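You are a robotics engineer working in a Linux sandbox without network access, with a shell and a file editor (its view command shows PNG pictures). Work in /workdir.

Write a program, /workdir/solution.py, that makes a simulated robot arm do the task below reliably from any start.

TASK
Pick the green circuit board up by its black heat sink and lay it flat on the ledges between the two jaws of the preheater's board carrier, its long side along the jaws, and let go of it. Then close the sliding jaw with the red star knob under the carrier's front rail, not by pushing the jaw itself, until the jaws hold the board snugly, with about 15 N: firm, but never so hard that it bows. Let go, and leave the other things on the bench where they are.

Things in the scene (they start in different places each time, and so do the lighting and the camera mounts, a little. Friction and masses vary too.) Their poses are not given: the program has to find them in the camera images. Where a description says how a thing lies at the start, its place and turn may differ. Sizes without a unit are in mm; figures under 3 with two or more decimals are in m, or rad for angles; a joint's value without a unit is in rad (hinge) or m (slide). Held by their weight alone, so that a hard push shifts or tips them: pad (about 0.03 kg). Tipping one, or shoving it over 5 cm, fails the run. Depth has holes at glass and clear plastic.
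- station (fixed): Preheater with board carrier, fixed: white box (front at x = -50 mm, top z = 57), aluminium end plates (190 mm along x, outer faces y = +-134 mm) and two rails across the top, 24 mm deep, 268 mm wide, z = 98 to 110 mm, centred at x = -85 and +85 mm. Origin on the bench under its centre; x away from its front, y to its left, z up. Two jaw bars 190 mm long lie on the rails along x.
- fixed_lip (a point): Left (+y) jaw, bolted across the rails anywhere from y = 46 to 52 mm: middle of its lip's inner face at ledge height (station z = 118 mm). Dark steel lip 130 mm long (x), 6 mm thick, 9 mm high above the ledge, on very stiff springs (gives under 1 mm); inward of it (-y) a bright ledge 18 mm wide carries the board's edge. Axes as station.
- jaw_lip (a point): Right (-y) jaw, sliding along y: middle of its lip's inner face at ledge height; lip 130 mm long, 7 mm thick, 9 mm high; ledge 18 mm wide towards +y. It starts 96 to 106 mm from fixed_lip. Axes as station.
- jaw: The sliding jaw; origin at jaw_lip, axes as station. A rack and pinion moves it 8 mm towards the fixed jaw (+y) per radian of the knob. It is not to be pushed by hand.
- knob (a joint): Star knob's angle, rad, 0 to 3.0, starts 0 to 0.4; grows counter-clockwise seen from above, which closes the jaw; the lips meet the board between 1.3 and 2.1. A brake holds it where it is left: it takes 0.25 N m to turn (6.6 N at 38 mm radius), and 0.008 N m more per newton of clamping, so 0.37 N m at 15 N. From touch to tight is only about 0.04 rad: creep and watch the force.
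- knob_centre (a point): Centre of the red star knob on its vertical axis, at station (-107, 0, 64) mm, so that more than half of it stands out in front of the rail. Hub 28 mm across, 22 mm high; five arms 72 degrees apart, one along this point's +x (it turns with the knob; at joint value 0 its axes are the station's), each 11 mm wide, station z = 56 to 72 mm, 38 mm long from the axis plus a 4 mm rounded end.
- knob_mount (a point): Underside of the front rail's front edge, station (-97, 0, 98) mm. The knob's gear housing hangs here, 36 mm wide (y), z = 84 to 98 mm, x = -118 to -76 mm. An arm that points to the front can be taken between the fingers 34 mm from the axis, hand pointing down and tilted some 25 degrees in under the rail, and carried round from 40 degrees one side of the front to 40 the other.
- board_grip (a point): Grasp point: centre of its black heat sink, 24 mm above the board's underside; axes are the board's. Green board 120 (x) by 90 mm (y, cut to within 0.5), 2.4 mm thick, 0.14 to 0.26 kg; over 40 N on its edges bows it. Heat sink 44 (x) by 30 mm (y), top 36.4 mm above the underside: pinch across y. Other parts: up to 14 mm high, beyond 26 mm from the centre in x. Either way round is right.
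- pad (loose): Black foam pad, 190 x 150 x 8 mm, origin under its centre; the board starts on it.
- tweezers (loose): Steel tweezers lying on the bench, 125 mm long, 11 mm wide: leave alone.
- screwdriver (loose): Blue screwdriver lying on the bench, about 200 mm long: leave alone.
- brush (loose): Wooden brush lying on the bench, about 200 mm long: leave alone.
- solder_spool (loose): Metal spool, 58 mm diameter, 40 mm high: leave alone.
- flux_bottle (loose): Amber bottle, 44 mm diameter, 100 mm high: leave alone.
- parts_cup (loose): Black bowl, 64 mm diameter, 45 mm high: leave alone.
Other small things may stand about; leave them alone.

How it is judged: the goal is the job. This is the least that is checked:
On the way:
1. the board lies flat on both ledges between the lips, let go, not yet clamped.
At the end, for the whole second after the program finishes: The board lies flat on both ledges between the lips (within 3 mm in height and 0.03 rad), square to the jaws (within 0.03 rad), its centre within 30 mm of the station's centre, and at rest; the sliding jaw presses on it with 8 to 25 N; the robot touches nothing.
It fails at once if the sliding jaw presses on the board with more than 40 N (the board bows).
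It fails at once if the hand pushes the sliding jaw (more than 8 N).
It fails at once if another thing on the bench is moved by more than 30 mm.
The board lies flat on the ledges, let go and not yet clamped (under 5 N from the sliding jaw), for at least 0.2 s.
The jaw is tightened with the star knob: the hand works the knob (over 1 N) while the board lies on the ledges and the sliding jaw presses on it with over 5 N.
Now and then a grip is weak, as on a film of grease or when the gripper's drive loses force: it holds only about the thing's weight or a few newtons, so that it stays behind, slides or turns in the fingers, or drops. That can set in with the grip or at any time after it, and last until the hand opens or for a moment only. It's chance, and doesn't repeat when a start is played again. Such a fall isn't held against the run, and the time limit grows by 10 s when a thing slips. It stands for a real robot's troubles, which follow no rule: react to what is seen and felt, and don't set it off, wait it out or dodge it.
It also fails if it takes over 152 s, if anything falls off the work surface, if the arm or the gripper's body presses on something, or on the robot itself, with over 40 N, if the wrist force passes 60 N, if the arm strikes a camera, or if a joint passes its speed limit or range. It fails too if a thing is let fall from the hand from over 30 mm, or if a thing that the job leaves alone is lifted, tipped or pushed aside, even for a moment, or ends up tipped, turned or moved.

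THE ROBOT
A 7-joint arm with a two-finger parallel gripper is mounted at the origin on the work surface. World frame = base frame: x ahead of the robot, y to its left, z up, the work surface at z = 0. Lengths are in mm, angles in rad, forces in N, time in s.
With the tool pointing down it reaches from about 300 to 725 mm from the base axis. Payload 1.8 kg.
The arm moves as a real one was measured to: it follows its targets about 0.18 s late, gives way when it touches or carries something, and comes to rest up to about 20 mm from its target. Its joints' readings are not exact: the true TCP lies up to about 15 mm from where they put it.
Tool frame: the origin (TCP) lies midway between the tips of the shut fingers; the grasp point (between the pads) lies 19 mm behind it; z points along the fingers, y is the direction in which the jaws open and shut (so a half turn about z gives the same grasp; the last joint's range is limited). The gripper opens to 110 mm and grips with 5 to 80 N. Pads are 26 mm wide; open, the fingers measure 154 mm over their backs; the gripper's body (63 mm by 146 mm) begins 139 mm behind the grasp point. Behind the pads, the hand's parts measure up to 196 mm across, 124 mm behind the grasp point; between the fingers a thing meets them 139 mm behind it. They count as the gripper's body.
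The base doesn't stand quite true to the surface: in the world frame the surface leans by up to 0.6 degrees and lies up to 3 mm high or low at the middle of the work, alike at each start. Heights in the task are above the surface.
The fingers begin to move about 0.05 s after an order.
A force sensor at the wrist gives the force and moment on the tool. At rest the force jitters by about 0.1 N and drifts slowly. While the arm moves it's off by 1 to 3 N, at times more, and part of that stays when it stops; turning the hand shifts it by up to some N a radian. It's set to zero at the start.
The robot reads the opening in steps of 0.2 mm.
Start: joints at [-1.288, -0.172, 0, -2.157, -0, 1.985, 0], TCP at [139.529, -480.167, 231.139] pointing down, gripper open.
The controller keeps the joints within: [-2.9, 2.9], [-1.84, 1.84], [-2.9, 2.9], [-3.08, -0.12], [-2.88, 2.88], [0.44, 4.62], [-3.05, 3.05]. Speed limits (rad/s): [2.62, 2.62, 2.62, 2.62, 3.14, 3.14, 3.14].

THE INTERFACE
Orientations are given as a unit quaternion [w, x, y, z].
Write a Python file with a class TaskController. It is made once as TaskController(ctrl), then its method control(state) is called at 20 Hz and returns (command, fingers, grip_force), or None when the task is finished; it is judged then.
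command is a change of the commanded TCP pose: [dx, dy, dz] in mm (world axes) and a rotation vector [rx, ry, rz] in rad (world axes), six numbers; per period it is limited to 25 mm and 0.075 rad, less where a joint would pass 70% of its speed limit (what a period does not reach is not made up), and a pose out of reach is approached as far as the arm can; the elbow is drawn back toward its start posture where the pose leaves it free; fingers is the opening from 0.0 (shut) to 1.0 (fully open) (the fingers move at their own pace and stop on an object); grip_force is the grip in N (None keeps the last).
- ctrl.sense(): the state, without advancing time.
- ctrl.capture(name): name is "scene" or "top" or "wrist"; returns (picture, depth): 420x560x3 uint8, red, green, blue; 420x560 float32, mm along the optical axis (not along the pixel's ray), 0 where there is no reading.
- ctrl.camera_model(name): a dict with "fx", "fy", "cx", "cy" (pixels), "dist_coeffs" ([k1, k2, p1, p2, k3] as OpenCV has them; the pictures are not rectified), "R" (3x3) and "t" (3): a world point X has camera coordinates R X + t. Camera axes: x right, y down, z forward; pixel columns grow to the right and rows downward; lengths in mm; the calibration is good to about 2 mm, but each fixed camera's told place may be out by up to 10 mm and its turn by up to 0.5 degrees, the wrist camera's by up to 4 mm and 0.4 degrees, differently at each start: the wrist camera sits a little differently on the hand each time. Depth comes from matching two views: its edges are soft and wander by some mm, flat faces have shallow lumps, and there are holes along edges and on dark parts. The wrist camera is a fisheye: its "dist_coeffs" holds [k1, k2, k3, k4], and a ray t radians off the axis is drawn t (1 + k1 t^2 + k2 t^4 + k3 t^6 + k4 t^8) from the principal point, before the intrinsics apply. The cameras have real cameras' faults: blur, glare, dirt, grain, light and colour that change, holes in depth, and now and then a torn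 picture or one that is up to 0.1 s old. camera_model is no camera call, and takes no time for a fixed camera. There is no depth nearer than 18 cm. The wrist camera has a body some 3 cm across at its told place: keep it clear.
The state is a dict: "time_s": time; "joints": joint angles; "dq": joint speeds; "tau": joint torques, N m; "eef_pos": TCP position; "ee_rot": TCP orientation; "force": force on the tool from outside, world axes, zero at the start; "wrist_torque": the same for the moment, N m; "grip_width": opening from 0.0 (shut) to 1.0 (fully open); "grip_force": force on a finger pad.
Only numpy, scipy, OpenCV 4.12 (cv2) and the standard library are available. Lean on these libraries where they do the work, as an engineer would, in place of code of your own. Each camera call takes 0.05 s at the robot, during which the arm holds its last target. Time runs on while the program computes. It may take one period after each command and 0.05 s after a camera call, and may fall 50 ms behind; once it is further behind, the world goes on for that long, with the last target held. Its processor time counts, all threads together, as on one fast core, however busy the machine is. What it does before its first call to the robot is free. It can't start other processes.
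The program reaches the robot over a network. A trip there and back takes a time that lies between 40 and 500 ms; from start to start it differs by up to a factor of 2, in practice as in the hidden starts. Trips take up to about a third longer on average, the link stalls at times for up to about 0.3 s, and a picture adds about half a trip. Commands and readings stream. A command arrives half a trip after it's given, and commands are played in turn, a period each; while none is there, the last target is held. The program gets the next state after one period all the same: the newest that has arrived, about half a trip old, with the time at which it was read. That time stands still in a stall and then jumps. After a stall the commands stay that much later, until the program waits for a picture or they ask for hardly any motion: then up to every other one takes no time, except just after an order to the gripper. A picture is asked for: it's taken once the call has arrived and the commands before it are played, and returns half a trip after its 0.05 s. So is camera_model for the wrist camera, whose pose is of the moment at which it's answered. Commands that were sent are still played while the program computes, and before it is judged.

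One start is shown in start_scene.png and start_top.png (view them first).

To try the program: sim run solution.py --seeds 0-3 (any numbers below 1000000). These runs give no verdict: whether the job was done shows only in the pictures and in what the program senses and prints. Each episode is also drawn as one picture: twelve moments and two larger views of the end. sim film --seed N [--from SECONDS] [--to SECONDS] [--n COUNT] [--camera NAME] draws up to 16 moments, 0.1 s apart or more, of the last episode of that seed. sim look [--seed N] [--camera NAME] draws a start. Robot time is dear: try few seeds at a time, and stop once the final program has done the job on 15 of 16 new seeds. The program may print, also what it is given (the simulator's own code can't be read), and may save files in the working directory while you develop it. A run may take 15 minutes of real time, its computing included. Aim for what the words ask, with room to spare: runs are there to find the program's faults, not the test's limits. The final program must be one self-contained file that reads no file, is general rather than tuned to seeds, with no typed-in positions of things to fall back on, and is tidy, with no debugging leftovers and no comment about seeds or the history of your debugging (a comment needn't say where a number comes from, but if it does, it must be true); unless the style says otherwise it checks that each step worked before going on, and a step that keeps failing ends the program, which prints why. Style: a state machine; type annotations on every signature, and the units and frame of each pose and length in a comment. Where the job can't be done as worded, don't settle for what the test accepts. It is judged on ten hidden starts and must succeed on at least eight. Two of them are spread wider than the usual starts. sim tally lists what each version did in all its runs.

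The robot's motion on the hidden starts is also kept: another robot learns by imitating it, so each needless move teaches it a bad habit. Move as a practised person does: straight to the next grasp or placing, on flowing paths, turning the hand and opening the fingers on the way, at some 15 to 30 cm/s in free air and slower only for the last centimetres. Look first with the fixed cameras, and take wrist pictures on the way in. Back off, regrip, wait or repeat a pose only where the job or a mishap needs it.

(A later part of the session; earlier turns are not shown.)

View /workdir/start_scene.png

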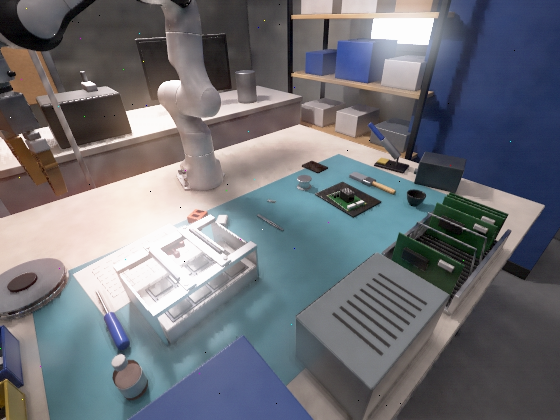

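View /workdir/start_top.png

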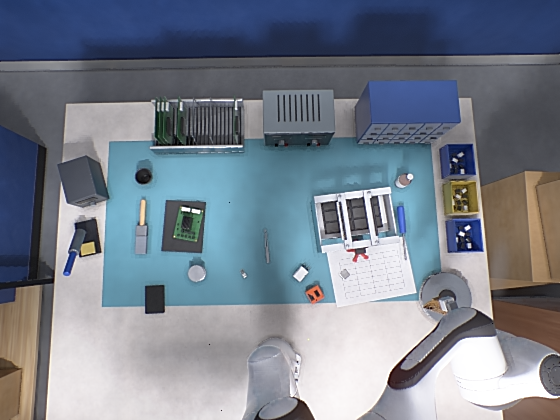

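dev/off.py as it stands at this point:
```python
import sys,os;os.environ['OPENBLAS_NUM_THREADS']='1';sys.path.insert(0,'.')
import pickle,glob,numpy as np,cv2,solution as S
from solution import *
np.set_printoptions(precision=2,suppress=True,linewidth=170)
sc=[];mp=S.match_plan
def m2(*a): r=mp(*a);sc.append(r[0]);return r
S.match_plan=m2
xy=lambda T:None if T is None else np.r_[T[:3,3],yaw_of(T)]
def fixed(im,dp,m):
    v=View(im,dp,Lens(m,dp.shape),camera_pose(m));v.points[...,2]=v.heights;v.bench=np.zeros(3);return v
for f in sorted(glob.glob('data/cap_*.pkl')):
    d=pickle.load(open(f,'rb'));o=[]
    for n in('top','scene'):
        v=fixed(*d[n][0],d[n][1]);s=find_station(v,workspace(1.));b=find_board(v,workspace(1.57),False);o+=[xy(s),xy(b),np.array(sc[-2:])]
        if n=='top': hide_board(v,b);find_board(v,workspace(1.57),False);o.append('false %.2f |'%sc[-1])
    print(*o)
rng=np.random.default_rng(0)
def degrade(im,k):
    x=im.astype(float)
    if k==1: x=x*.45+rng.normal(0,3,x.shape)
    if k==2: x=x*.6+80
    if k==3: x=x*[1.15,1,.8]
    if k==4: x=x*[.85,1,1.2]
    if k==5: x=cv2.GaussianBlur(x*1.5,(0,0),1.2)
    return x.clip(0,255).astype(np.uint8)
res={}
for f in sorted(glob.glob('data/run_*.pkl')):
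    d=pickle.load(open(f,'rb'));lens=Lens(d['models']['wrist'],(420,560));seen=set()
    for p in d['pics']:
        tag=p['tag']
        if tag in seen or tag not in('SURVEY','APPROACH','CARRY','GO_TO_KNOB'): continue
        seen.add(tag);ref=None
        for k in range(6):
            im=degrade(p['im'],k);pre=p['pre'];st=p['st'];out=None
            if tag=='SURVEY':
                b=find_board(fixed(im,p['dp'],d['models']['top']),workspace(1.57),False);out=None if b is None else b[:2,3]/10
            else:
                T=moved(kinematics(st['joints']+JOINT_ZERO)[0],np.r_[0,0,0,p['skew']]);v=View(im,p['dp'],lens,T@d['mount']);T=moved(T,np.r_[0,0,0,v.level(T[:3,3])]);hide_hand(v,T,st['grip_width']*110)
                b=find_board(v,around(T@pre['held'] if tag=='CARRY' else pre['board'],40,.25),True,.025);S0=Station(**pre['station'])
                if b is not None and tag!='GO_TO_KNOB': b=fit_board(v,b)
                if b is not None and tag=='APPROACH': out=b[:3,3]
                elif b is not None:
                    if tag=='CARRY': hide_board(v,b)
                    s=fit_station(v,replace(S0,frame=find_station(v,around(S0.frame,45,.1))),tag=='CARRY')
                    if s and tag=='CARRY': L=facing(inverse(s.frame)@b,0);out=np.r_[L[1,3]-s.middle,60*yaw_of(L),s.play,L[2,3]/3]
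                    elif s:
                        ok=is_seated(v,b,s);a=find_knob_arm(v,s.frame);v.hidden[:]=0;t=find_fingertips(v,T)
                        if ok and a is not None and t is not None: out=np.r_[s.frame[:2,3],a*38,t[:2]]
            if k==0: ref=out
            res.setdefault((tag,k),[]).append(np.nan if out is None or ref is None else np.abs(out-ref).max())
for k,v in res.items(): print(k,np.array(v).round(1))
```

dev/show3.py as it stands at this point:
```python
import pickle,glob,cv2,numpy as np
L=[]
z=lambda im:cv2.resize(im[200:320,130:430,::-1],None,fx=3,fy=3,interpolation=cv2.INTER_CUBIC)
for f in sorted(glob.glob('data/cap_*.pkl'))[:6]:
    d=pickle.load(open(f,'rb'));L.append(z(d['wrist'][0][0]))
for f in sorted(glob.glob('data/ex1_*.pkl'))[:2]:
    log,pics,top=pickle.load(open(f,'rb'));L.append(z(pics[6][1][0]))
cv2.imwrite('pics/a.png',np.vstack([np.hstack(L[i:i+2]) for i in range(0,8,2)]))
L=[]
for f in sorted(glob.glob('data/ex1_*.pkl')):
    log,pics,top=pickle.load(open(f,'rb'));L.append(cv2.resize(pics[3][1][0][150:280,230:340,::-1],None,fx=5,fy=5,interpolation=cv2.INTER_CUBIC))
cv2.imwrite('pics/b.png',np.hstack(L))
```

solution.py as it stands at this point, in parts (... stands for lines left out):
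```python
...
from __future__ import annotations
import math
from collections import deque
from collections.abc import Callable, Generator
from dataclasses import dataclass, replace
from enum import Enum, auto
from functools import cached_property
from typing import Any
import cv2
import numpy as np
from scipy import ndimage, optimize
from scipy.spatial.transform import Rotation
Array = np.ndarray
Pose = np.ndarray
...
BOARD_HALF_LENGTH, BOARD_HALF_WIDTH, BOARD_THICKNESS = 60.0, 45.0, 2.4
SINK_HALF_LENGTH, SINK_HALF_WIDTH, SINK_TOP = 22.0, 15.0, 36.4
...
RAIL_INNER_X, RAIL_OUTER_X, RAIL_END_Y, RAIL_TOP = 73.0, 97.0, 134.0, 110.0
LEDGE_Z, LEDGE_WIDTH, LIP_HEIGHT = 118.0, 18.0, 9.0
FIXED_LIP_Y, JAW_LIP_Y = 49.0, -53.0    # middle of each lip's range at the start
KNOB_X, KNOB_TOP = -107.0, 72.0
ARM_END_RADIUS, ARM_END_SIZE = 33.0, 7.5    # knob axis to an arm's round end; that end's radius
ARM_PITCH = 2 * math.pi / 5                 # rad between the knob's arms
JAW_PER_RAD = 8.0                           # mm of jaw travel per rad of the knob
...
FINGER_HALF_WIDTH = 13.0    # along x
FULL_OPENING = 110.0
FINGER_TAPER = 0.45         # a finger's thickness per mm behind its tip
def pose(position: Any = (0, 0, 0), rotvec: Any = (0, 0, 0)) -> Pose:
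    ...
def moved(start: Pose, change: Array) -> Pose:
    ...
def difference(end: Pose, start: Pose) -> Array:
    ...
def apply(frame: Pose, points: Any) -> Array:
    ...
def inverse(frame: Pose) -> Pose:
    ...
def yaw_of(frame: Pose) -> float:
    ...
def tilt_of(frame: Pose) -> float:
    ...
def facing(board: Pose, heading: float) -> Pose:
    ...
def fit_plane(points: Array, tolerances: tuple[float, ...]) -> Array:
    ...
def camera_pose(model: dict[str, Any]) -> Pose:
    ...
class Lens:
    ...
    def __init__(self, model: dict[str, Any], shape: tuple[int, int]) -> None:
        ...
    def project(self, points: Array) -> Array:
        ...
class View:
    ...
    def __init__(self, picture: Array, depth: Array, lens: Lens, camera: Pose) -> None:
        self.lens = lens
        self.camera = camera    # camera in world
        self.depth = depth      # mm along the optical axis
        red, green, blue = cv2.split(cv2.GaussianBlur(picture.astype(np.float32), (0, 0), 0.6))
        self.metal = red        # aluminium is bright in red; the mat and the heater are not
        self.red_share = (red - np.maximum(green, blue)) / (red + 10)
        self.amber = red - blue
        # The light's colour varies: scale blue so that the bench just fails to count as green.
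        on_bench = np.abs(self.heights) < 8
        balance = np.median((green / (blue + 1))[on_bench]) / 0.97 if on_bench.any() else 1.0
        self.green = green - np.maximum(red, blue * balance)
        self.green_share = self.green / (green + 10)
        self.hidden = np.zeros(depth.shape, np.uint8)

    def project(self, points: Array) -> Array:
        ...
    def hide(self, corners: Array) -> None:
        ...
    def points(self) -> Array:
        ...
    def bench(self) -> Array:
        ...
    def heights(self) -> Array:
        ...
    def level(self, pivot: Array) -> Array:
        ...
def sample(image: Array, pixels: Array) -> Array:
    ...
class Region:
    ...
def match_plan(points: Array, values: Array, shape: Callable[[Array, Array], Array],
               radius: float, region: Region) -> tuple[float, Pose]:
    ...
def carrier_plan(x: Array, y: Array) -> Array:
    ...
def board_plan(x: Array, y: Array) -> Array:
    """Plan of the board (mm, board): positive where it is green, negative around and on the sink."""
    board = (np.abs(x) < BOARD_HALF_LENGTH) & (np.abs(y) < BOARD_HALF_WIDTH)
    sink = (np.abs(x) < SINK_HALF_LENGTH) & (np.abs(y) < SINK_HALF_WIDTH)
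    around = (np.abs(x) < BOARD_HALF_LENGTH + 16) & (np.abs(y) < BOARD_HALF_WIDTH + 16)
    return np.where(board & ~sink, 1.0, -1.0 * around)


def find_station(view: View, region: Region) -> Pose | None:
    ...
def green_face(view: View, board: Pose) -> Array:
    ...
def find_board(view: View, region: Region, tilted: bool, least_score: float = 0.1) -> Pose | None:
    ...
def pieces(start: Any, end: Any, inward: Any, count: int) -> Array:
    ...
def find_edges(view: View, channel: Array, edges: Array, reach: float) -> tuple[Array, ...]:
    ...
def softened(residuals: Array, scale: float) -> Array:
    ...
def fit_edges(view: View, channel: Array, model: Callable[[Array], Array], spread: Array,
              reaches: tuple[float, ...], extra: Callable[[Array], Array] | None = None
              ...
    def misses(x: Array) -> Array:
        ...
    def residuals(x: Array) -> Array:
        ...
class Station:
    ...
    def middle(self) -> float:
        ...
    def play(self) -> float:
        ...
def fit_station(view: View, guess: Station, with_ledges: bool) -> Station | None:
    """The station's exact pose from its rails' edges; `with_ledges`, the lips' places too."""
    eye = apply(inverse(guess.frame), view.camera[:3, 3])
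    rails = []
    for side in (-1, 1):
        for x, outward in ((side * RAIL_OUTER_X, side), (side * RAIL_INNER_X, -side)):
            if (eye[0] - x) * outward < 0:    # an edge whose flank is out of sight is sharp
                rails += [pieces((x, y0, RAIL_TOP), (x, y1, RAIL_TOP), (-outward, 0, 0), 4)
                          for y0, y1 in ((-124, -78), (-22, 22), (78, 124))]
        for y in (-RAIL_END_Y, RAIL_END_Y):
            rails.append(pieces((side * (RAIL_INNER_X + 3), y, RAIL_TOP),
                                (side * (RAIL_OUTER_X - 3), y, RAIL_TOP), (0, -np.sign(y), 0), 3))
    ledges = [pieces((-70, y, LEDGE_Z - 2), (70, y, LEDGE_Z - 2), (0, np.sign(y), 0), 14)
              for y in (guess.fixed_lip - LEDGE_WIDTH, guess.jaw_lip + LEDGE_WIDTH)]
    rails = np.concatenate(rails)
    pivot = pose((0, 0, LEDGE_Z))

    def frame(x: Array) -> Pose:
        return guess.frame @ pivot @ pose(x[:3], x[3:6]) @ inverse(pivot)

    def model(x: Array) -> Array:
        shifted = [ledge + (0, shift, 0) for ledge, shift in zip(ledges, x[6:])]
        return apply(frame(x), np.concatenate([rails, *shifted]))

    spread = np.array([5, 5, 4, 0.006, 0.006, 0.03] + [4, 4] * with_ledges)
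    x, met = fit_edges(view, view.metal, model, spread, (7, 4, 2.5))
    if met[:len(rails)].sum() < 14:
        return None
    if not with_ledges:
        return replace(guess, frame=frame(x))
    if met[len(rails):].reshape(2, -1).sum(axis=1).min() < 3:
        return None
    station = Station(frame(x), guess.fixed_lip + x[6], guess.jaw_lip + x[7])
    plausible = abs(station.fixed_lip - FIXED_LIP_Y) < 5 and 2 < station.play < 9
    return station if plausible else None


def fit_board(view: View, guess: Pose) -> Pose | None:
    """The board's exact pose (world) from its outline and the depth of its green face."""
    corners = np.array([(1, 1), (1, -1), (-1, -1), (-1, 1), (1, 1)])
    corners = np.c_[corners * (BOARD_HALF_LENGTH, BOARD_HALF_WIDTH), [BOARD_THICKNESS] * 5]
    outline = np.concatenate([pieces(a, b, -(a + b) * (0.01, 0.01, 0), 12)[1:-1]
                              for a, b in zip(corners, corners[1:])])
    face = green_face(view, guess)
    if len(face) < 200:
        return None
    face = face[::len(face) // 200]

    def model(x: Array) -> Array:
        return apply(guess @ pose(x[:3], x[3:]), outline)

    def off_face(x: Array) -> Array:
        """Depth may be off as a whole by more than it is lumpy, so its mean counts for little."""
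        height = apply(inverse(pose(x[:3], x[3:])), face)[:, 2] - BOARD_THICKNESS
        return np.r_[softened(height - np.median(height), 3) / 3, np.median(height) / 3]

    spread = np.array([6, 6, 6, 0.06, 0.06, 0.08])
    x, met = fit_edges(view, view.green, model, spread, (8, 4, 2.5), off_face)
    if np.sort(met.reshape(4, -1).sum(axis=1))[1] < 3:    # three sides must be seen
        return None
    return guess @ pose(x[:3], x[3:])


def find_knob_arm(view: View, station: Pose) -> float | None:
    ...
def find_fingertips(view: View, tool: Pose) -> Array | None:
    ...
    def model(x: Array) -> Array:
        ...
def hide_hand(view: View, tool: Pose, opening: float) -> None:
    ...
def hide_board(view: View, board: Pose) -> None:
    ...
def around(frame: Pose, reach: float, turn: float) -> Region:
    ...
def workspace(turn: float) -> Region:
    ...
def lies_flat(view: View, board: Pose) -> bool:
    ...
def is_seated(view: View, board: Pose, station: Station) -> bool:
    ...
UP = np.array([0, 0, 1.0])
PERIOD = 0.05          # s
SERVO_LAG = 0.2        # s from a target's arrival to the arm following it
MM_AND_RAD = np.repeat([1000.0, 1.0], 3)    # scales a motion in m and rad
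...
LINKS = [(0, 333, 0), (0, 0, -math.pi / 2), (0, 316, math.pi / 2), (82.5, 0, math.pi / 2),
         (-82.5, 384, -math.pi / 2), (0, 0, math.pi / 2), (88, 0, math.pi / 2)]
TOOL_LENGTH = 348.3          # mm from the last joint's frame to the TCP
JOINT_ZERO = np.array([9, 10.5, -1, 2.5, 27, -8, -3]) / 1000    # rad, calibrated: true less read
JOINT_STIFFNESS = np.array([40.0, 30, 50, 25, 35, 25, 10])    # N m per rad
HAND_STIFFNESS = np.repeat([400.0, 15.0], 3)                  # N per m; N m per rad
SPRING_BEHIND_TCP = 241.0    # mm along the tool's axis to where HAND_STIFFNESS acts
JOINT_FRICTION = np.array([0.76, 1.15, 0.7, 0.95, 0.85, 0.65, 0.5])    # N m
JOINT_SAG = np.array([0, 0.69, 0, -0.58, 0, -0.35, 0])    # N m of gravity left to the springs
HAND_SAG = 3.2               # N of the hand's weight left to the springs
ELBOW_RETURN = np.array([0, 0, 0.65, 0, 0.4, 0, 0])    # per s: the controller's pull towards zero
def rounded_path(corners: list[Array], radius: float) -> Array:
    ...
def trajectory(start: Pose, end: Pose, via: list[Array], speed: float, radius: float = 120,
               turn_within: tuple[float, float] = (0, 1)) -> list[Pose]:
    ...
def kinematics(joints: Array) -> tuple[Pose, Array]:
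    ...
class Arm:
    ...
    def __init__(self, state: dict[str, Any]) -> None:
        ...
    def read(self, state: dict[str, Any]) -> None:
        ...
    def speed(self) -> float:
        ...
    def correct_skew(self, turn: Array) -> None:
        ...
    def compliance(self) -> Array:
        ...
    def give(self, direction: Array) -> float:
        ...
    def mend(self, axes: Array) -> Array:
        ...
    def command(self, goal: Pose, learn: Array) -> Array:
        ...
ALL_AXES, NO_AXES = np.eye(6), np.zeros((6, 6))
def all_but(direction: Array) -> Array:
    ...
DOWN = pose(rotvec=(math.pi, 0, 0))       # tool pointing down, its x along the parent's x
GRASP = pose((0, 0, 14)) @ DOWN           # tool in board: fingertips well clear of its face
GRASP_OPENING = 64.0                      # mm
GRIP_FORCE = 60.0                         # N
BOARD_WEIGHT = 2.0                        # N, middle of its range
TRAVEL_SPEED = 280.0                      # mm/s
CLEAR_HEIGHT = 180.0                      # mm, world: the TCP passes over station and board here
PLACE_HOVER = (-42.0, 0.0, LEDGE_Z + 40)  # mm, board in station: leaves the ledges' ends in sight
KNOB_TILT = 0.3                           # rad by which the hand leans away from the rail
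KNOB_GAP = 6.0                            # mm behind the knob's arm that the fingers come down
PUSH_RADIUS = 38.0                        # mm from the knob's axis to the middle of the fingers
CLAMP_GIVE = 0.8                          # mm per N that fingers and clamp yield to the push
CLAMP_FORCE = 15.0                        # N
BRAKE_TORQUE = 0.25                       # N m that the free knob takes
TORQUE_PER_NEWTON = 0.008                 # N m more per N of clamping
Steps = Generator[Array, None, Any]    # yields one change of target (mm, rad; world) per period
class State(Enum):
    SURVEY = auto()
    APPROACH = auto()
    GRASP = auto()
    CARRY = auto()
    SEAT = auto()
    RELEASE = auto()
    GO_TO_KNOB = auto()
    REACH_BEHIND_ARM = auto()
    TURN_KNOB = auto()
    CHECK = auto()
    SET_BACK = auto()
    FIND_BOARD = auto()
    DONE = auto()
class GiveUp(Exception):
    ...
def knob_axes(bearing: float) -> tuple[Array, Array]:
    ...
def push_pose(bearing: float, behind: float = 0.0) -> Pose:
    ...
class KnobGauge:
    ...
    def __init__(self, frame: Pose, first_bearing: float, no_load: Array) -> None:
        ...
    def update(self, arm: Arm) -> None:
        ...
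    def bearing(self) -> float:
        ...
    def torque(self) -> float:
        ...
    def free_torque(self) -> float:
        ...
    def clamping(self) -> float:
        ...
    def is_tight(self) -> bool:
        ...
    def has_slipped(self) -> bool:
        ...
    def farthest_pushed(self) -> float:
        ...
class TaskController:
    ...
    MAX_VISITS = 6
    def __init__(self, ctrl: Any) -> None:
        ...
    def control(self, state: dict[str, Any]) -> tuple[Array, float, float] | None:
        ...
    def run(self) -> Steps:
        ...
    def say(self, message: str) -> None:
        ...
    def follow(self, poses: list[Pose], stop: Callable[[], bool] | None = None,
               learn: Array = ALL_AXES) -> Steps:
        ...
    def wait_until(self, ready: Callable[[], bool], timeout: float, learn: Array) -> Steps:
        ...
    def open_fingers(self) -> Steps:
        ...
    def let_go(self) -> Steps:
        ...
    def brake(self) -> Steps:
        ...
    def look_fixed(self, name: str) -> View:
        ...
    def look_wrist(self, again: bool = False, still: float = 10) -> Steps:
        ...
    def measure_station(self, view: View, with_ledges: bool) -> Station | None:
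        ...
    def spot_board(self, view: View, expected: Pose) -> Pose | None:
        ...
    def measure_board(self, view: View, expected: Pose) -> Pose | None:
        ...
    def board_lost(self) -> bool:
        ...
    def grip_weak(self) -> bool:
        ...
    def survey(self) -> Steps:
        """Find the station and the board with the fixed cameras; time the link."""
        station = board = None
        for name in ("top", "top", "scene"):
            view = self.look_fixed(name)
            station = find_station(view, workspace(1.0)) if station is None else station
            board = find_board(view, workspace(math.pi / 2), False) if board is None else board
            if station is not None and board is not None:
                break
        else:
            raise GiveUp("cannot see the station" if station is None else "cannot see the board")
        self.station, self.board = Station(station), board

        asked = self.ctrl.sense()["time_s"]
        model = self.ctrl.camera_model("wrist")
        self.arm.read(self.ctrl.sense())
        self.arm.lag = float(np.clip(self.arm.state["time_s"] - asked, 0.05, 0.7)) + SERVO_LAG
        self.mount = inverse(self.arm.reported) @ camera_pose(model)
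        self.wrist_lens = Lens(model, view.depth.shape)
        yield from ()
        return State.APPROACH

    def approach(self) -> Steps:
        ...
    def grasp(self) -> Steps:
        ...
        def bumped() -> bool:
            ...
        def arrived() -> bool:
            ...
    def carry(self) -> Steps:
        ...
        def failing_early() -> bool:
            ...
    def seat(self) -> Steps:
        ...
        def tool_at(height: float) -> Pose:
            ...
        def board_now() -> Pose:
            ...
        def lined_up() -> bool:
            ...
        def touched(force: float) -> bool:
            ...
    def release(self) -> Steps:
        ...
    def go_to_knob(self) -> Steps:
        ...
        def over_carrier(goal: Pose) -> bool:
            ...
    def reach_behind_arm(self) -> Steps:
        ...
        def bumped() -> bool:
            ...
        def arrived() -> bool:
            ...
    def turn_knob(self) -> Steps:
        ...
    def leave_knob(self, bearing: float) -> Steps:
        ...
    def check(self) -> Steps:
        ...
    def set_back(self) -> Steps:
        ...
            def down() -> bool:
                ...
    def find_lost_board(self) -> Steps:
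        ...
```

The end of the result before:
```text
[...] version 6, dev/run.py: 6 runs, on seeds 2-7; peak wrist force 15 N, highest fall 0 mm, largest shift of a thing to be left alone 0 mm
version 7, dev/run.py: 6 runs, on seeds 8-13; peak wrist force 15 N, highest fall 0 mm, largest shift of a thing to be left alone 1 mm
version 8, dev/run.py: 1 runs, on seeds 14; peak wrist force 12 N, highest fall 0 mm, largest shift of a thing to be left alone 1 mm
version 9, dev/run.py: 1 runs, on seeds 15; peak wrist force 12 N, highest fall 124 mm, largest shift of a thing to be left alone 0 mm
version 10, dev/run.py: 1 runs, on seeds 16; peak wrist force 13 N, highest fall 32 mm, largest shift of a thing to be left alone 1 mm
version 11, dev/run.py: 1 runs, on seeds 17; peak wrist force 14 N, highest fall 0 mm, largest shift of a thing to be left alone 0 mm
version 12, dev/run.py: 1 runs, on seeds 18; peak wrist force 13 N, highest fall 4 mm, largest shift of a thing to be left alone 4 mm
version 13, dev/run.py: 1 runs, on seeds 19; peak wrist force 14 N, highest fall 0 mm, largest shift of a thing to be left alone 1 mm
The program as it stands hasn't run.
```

```bash
cd /workdir && python3 - <<'E'
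import re
s=open('solution.py').read()
s=s.replace('''        self.red_share = (red - np.maximum(green, blue)) / (red + 10)
        self.amber = red - blue
''','''        self.red_share = (red - green) / (red + 10)
        self.amber = 200 * (red - blue) / (red + blue + 20)
''')
s=s.replace("if met[:len(rails)].sum() < 14:","if met[:len(rails)].sum() < 12:")
s=s.replace("sum(axis=1))[1] < 3:    # three sides","sum(axis=1))[1] < 2:    # three sides")
s=s.replace('"""Plan of the board (mm, board): positive where it is green, negative around and on the sink."""','"""Plan of the board (mm, board): positive where green, negative around it and on the sink."""')
open('solution.py','w').write(s)
E
grep -n "red_share\|amber" solution.py; python3 dev/off.py 2>&1 | tail -26
```

```text
144:        self.red_share = (red - green) / (red + 10)
145:        self.amber = 200 * (red - blue) / (red + blue + 20)
432:        scores += np.clip(sample(view.red_share, pixels) / 0.2, 0, 1).mean(axis=1)
449:    x, met = fit_edges(view, view.amber, model, np.array([4.0, 4.0]), (6, 3))
[455.   250.     0.    -0.04] [ 540.   -125.     10.21   -0.31] [0.7  0.31] false 0.06 | [455.  250.    0.   -0.1] [ 550.   -120.      7.99   -0.31] [0.28 0.21]
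[ 580.  -300.     0.    -0.1] [570.   315.     8.93   0.59] [0.64 0.33] false 0.04 | [ 580.  -280.     0.    -0.1] [580.   315.     6.1    0.59] [0.44 0.24]
('SURVEY', 0) [0. 0. 0. 0. 0. 0. 0. 0. 0. 0. 0.]
('SURVEY', 1) [0.  0.  0.  0.  0.5 0.  0.  0.  0.5 0.5 0. ]
('SURVEY', 2) [0.5 0.  0.  0.  0.  0.  nan 0.  0.5 nan 0. ]
('SURVEY', 3) [0.  0.  0.  0.5 0.  0.5 nan 0.  0.  nan 0.5]
('SURVEY', 4) [0.5 0.5 0.5 0.5 0.  0.5 0.5 nan 0.  0.5 0.5]
('SURVEY', 5) [0.  0.  0.  0.  0.5 0.  0.5 0.  0.5 0.5 0. ]
('APPROACH', 0) [0. 0. 0. 0. 0. 0. 0. 0. 0. 0. 0.]
('APPROACH', 1) [0.9 0.9 1.2 0.7 0.9 0.8 0.5 0.3 0.7 0.3 0.3]
('APPROACH', 2) [0.  0.4 0.1 0.1 0.1 0.4 0.1 0.1 0.1 0.2 0. ]
('APPROACH', 3) [0.2 0.4 0.6 0.2 0.5 0.4 0.1 0.2 0.4 0.6 0.8]
('APPROACH', 4) [0.9 0.5 0.6 0.  0.3 0.7 0.2 1.4 0.6 0.4 0.6]
('APPROACH', 5) [1.6 1.3 1.  0.4 1.2 0.5 0.6 0.3 0.9 0.3 2.5]
('CARRY', 0) [ 0.  0. nan  0.  0.  0.  0.  0.  0.  0.  0.]
('CARRY', 1) [0.5 0.5 nan 0.3 0.7 0.5 0.3 0.3 0.4 0.5 0.3]
('CARRY', 2) [0.2 0.2 nan 0.1 0.2 0.  0.1 0.  0.1 0.1 0.2]
('CARRY', 3) [0.4 0.3 nan 0.5 1.1 0.3 0.3 0.6 0.4 0.3 0.5]
('CARRY', 4) [0.2 0.2 nan 0.2 0.4 0.2 0.1 0.1 0.1 0.1 0.2]
('CARRY', 5) [0.3 0.7 nan 0.3 0.7 0.2 0.8 0.5 0.8 0.7 0.3]
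('GO_TO_KNOB', 0) [0. 0. 0. 0. 0. 0. 0. 0. 0. 0. 0.]
('GO_TO_KNOB', 1) [0.4 0.1 0.1 0.2 0.1 0.7 0.1 0.4 0.3 0.1 0.1]
('GO_TO_KNOB', 2) [0.3 0.3 0.2 0.3 0.5 0.2 0.3 0.3 0.3 0.3 0.4]
('GO_TO_KNOB', 3) [0.1 0.1 0.1 0.1 0.1 0.1 0.1 0.2 0.2 0.1 0.1]
('GO_TO_KNOB', 4) [0.3 0.1 0.1 0.3 0.1 0.1 nan 0.3 0.1 0.1 0.1]
('GO_TO_KNOB', 5) [0.6 0.2 0.3 0.6 0.4 0.4 0.8 0.4 0.4 0.7 0.5]
```

```bash
cd /workdir && cat > dev/off3.py <<'E'
import sys,os;os.environ['OPENBLAS_NUM_THREADS']='1';sys.path.insert(0,'.')
src=open('dev/off.py').read()
exec(src[:src.index("for f in sorted(glob.glob('data/cap")]);exec(src[src.index("rng="):src.index("res={}")])
ims=[]
for f in sorted(glob.glob('data/run_*.pkl')):
    d=pickle.load(open(f,'rb'));p=d['pics'][0];o=[];ref=None
    for k in range(6):
        v=fixed(degrade(p['im'],k),p['dp'],d['models']['top']);b=find_board(v,workspace(1.57),False,0.0);s=sc[-1]
        if k==0: ref=b
        e=np.nan if b is None else np.linalg.norm(b[:2,3]-ref[:2,3])
        hide_board(v,ref);find_board(v,workspace(1.57),False,0.0)
        o.append('%.2f/%.2f(%.0f)'%(s,sc[-1],e))
    print(f,*o); ims.append(p['im'])
ims.append(ims[0]*0)
cv2.imwrite('pics/a.png',np.vstack([np.hstack(ims[i:i+4]) for i in (0,4,8)])[...,::-1])
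E
python3 dev/off3.py
```

View /workdir/pics/a.png

```text
data/run_19219.pkl 0.31/0.04(0) 0.28/0.04(0) 0.13/0.02(5) 0.21/0.04(0) 0.33/0.15(7) 0.31/0.04(0)
data/run_19755.pkl 0.32/0.04(0) 0.29/0.03(0) 0.16/0.02(0) 0.29/0.03(0) 0.33/0.13(5) 0.32/0.04(0)
data/run_19795.pkl 0.34/0.05(0) 0.32/0.05(0) 0.17/0.03(0) 0.31/0.04(0) 0.33/0.14(7) 0.34/0.05(0)
data/run_19896.pkl 0.32/0.02(0) 0.30/0.03(0) 0.22/0.01(0) 0.31/0.01(5) 0.23/0.02(5) 0.31/0.03(0)
data/run_20264.pkl 0.32/0.06(0) 0.31/0.05(0) 0.17/0.02(0) 0.32/0.05(0) 0.34/0.10(0) 0.32/0.06(5)
data/run_20932.pkl 0.32/0.03(0) 0.32/0.04(0) 0.20/0.01(0) 0.30/0.03(5) 0.23/0.05(5) 0.31/0.03(0)
data/run_20967.pkl 0.19/0.04(0) 0.19/0.04(0) 0.07/0.01(0) 0.04/0.03(5) 0.21/0.07(5) 0.18/0.04(5)
data/run_21045.pkl 0.25/0.05(0) 0.24/0.05(0) 0.11/0.02(0) 0.10/0.02(0) 0.01/0.01(nan) 0.24/0.04(0)
data/run_21142.pkl 0.33/0.05(0) 0.30/0.04(5) 0.17/0.02(5) 0.31/0.03(0) 0.35/0.14(0) 0.33/0.04(5)
data/run_21351.pkl 0.22/0.02(0) 0.19/0.02(7) 0.08/0.01(5) 0.09/0.01(5) 0.23/0.09(7) 0.19/0.02(5)
data/run_22552.pkl 0.31/0.02(0) 0.29/0.02(0) 0.15/0.00(0) 0.29/0.01(5) 0.34/0.08(5) 0.31/0.02(0)
```

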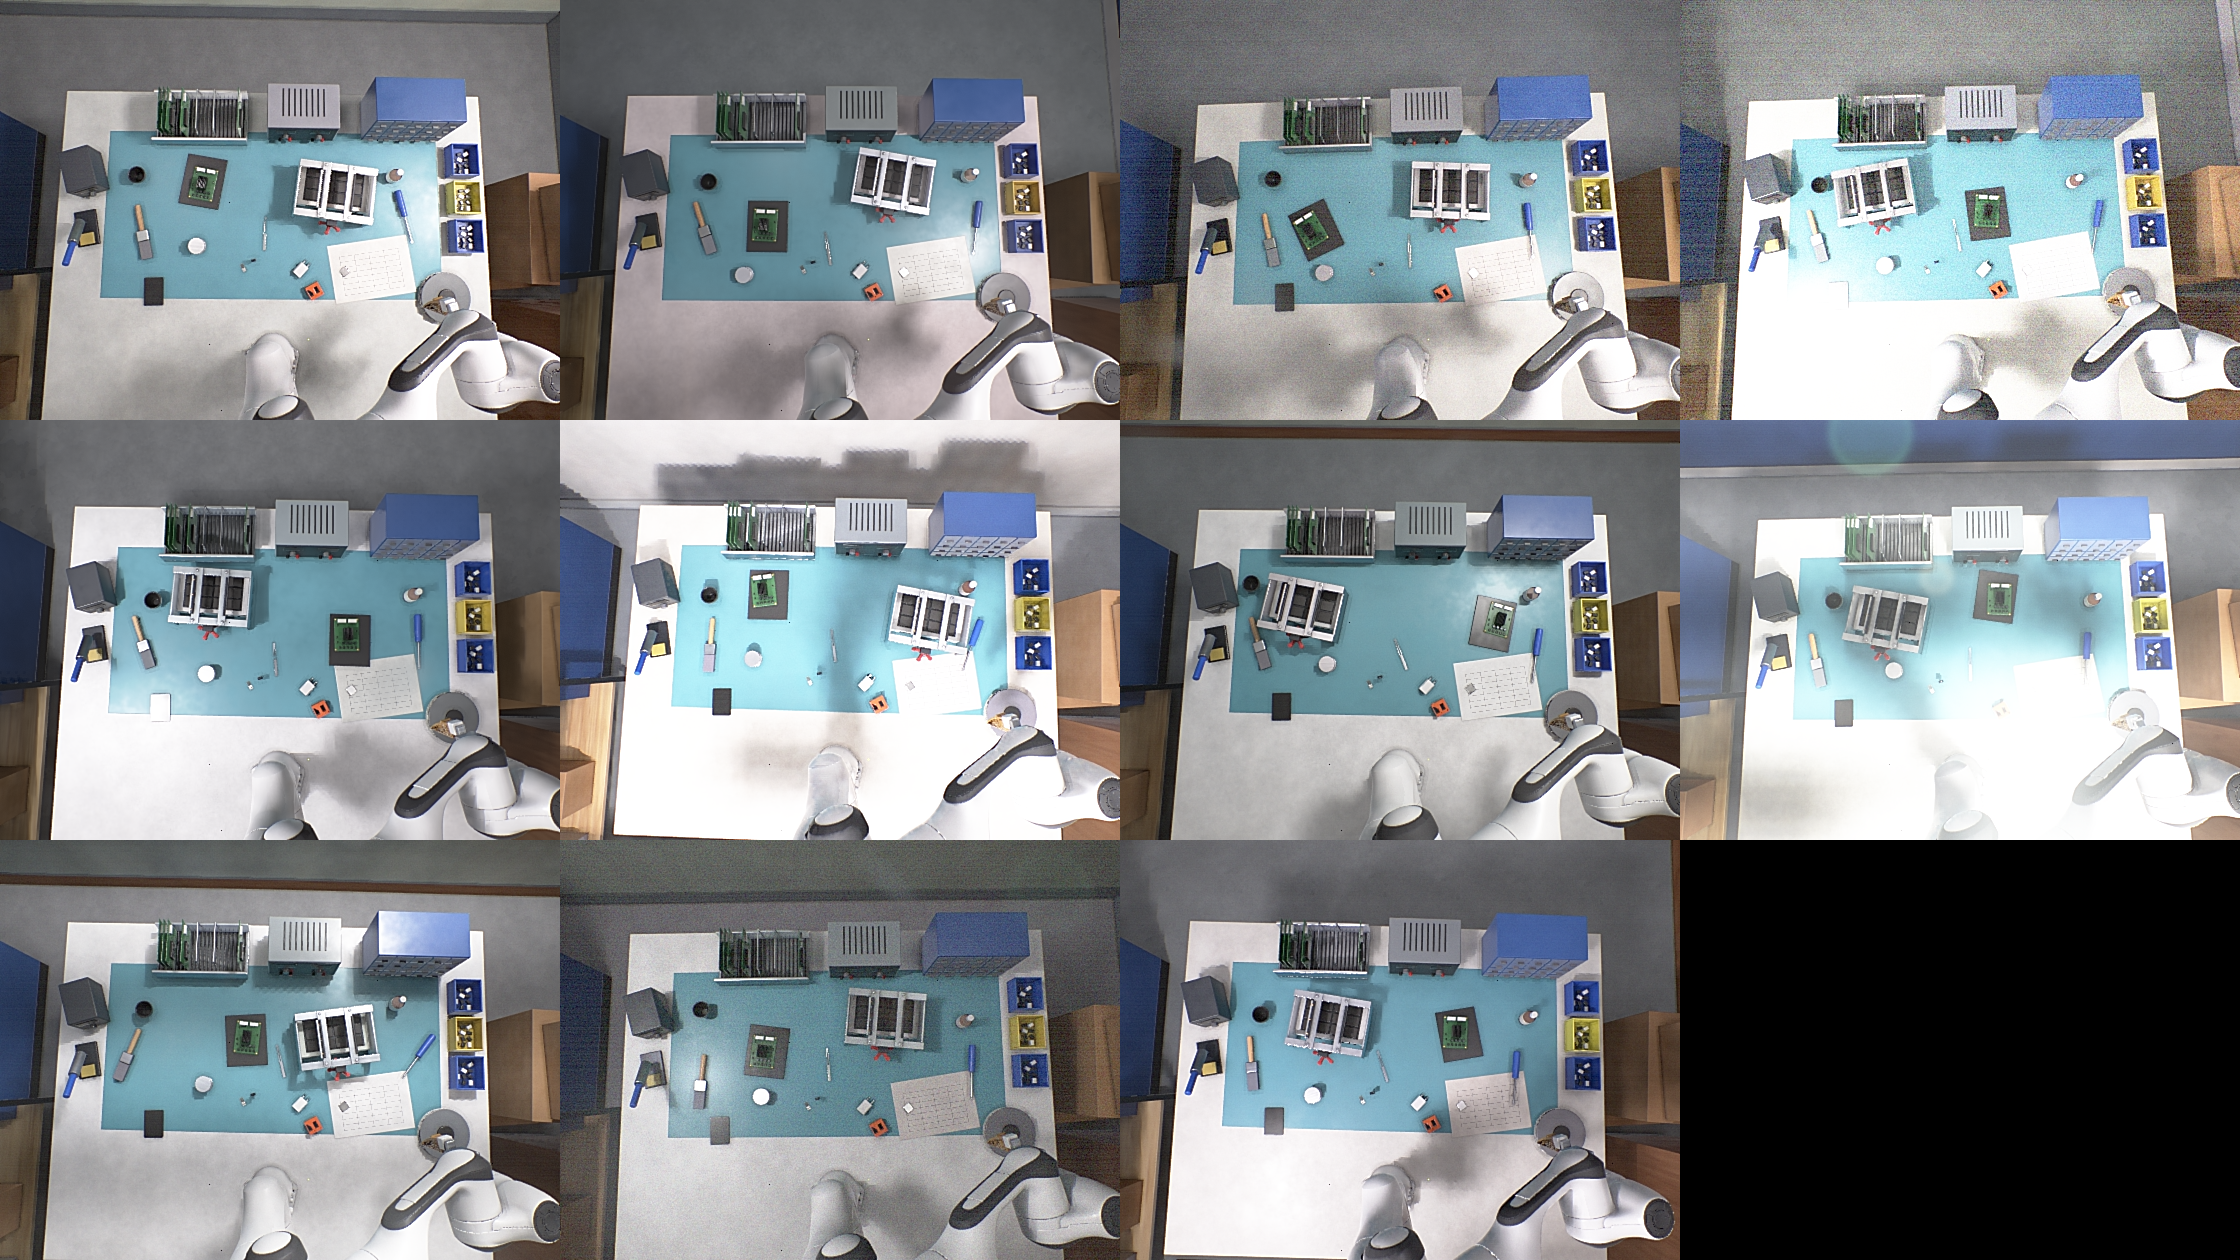

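```bash
cd /workdir && python3 - <<'E'
s=open('solution.py').read()
s=s.replace('''        for name in ("top", "top", "scene"):
            view = self.look_fixed(name)
            station = find_station(view, workspace(1.0)) if station is None else station
            board = find_board(view, workspace(math.pi / 2), False) if board is None else board
''','''        # In the last look a faint match will do: the wrist camera checks it before the grasp.
        for name, least_score in (("top", 0.1), ("top", 0.1), ("scene", 0.1), ("top", 0.03)):
            view = self.look_fixed(name)
            if station is None:
                station = find_station(view, workspace(1.0))
            if board is None:
                board = find_board(view, workspace(math.pi / 2), False, least_score)
''')
open('solution.py','w').write(s)
E
awk 'length>100' solution.py; python3 -m pyflakes solution.py 2>&1 | head; time sim run solution.py --seeds 100-103
```

```text
seed 100: ran (33.48 s, 1.37 s of it while the program computed)
  peaks (forces smoothed over 0.04 s; joint_speed as a share of its limit): {'wrist_N': 13.66, 'joint_speed': 0.43}
  printed:
       0.0 s  SURVEY
       2.0 s  APPROACH
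       6.2 s  GRASP
       8.8 s  CARRY
      13.1 s  SEAT
      16.9 s  RELEASE
      17.5 s  GO_TO_KNOB
      20.5 s  REACH_BEHIND_ARM
      22.3 s  TURN_KNOB
      29.1 s  clamping about 13 N, +0.14 rad from where the lips were expected to meet the board
      30.4 s  CHECK
      31.9 s  done
seed 101: ran (34.29 s, 0.79 s of it while the program computed)
  peaks (forces smoothed over 0.04 s; joint_speed as a share of its limit): {'wrist_N': 12.03, 'joint_speed': 0.48}
  printed:
       0.0 s  SURVEY
       1.7 s  APPROACH
       6.5 s  GRASP
       9.2 s  CARRY
      13.4 s  SEAT
      17.2 s  RELEASE
      17.9 s  GO_TO_KNOB
      20.9 s  REACH_BEHIND_ARM
      22.8 s  TURN_KNOB
      29.8 s  clamping about 13 N, +0.19 rad from where the lips were expected to meet the board
      31.2 s  CHECK
      32.6 s  done
seed 102: ran (31.79 s, 1.62 s of it while the program computed)
  peaks (forces smoothed over 0.04 s; joint_speed as a share of its limit): {'wrist_N': 13.69, 'joint_speed': 0.39}
  printed:
       0.0 s  SURVEY
       1.9 s  APPROACH
       5.9 s  GRASP
       8.8 s  CARRY
      12.7 s  SEAT
      16.3 s  RELEASE
      17.1 s  GO_TO_KNOB
      20.0 s  REACH_BEHIND_ARM
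      22.0 s  TURN_KNOB
      27.4 s  clamping about 13 N, +0.00 rad from where the lips were expected to meet the board
      28.8 s  CHECK
      30.1 s  done
seed 103: ran (32.47 s, 1.59 s of it while the program computed)
  peaks (forces smoothed over 0.04 s; joint_speed as a share of its limit): {'wrist_N': 12.7, 'joint_speed': 0.44}
  printed:
       0.0 s  SURVEY
       2.1 s  APPROACH
       7.1 s  GRASP
       9.7 s  CARRY
      13.3 s  SEAT
      16.9 s  RELEASE
      17.5 s  GO_TO_KNOB
      20.5 s  REACH_BEHIND_ARM
      22.3 s  TURN_KNOB
      28.2 s  clamping about 13 N, +0.10 rad from where the lips were expected to meet the board
      29.6 s  CHECK
      30.9 s  done
seed 100 drawn, picture: /workdir/pics/film_40_100.png
seed 101 drawn, picture: /workdir/pics/film_40_101.png
seed 102 drawn, picture: /workdir/pics/film_40_102.png
seed 103 drawn, picture: /workdir/pics/film_40_103.png
4 run

real	1m41.895s
user	0m0.051s
sys	0m0.027s
```

View /workdir/pics/film_40_101.png

View /workdir/pics/film_40_100.png

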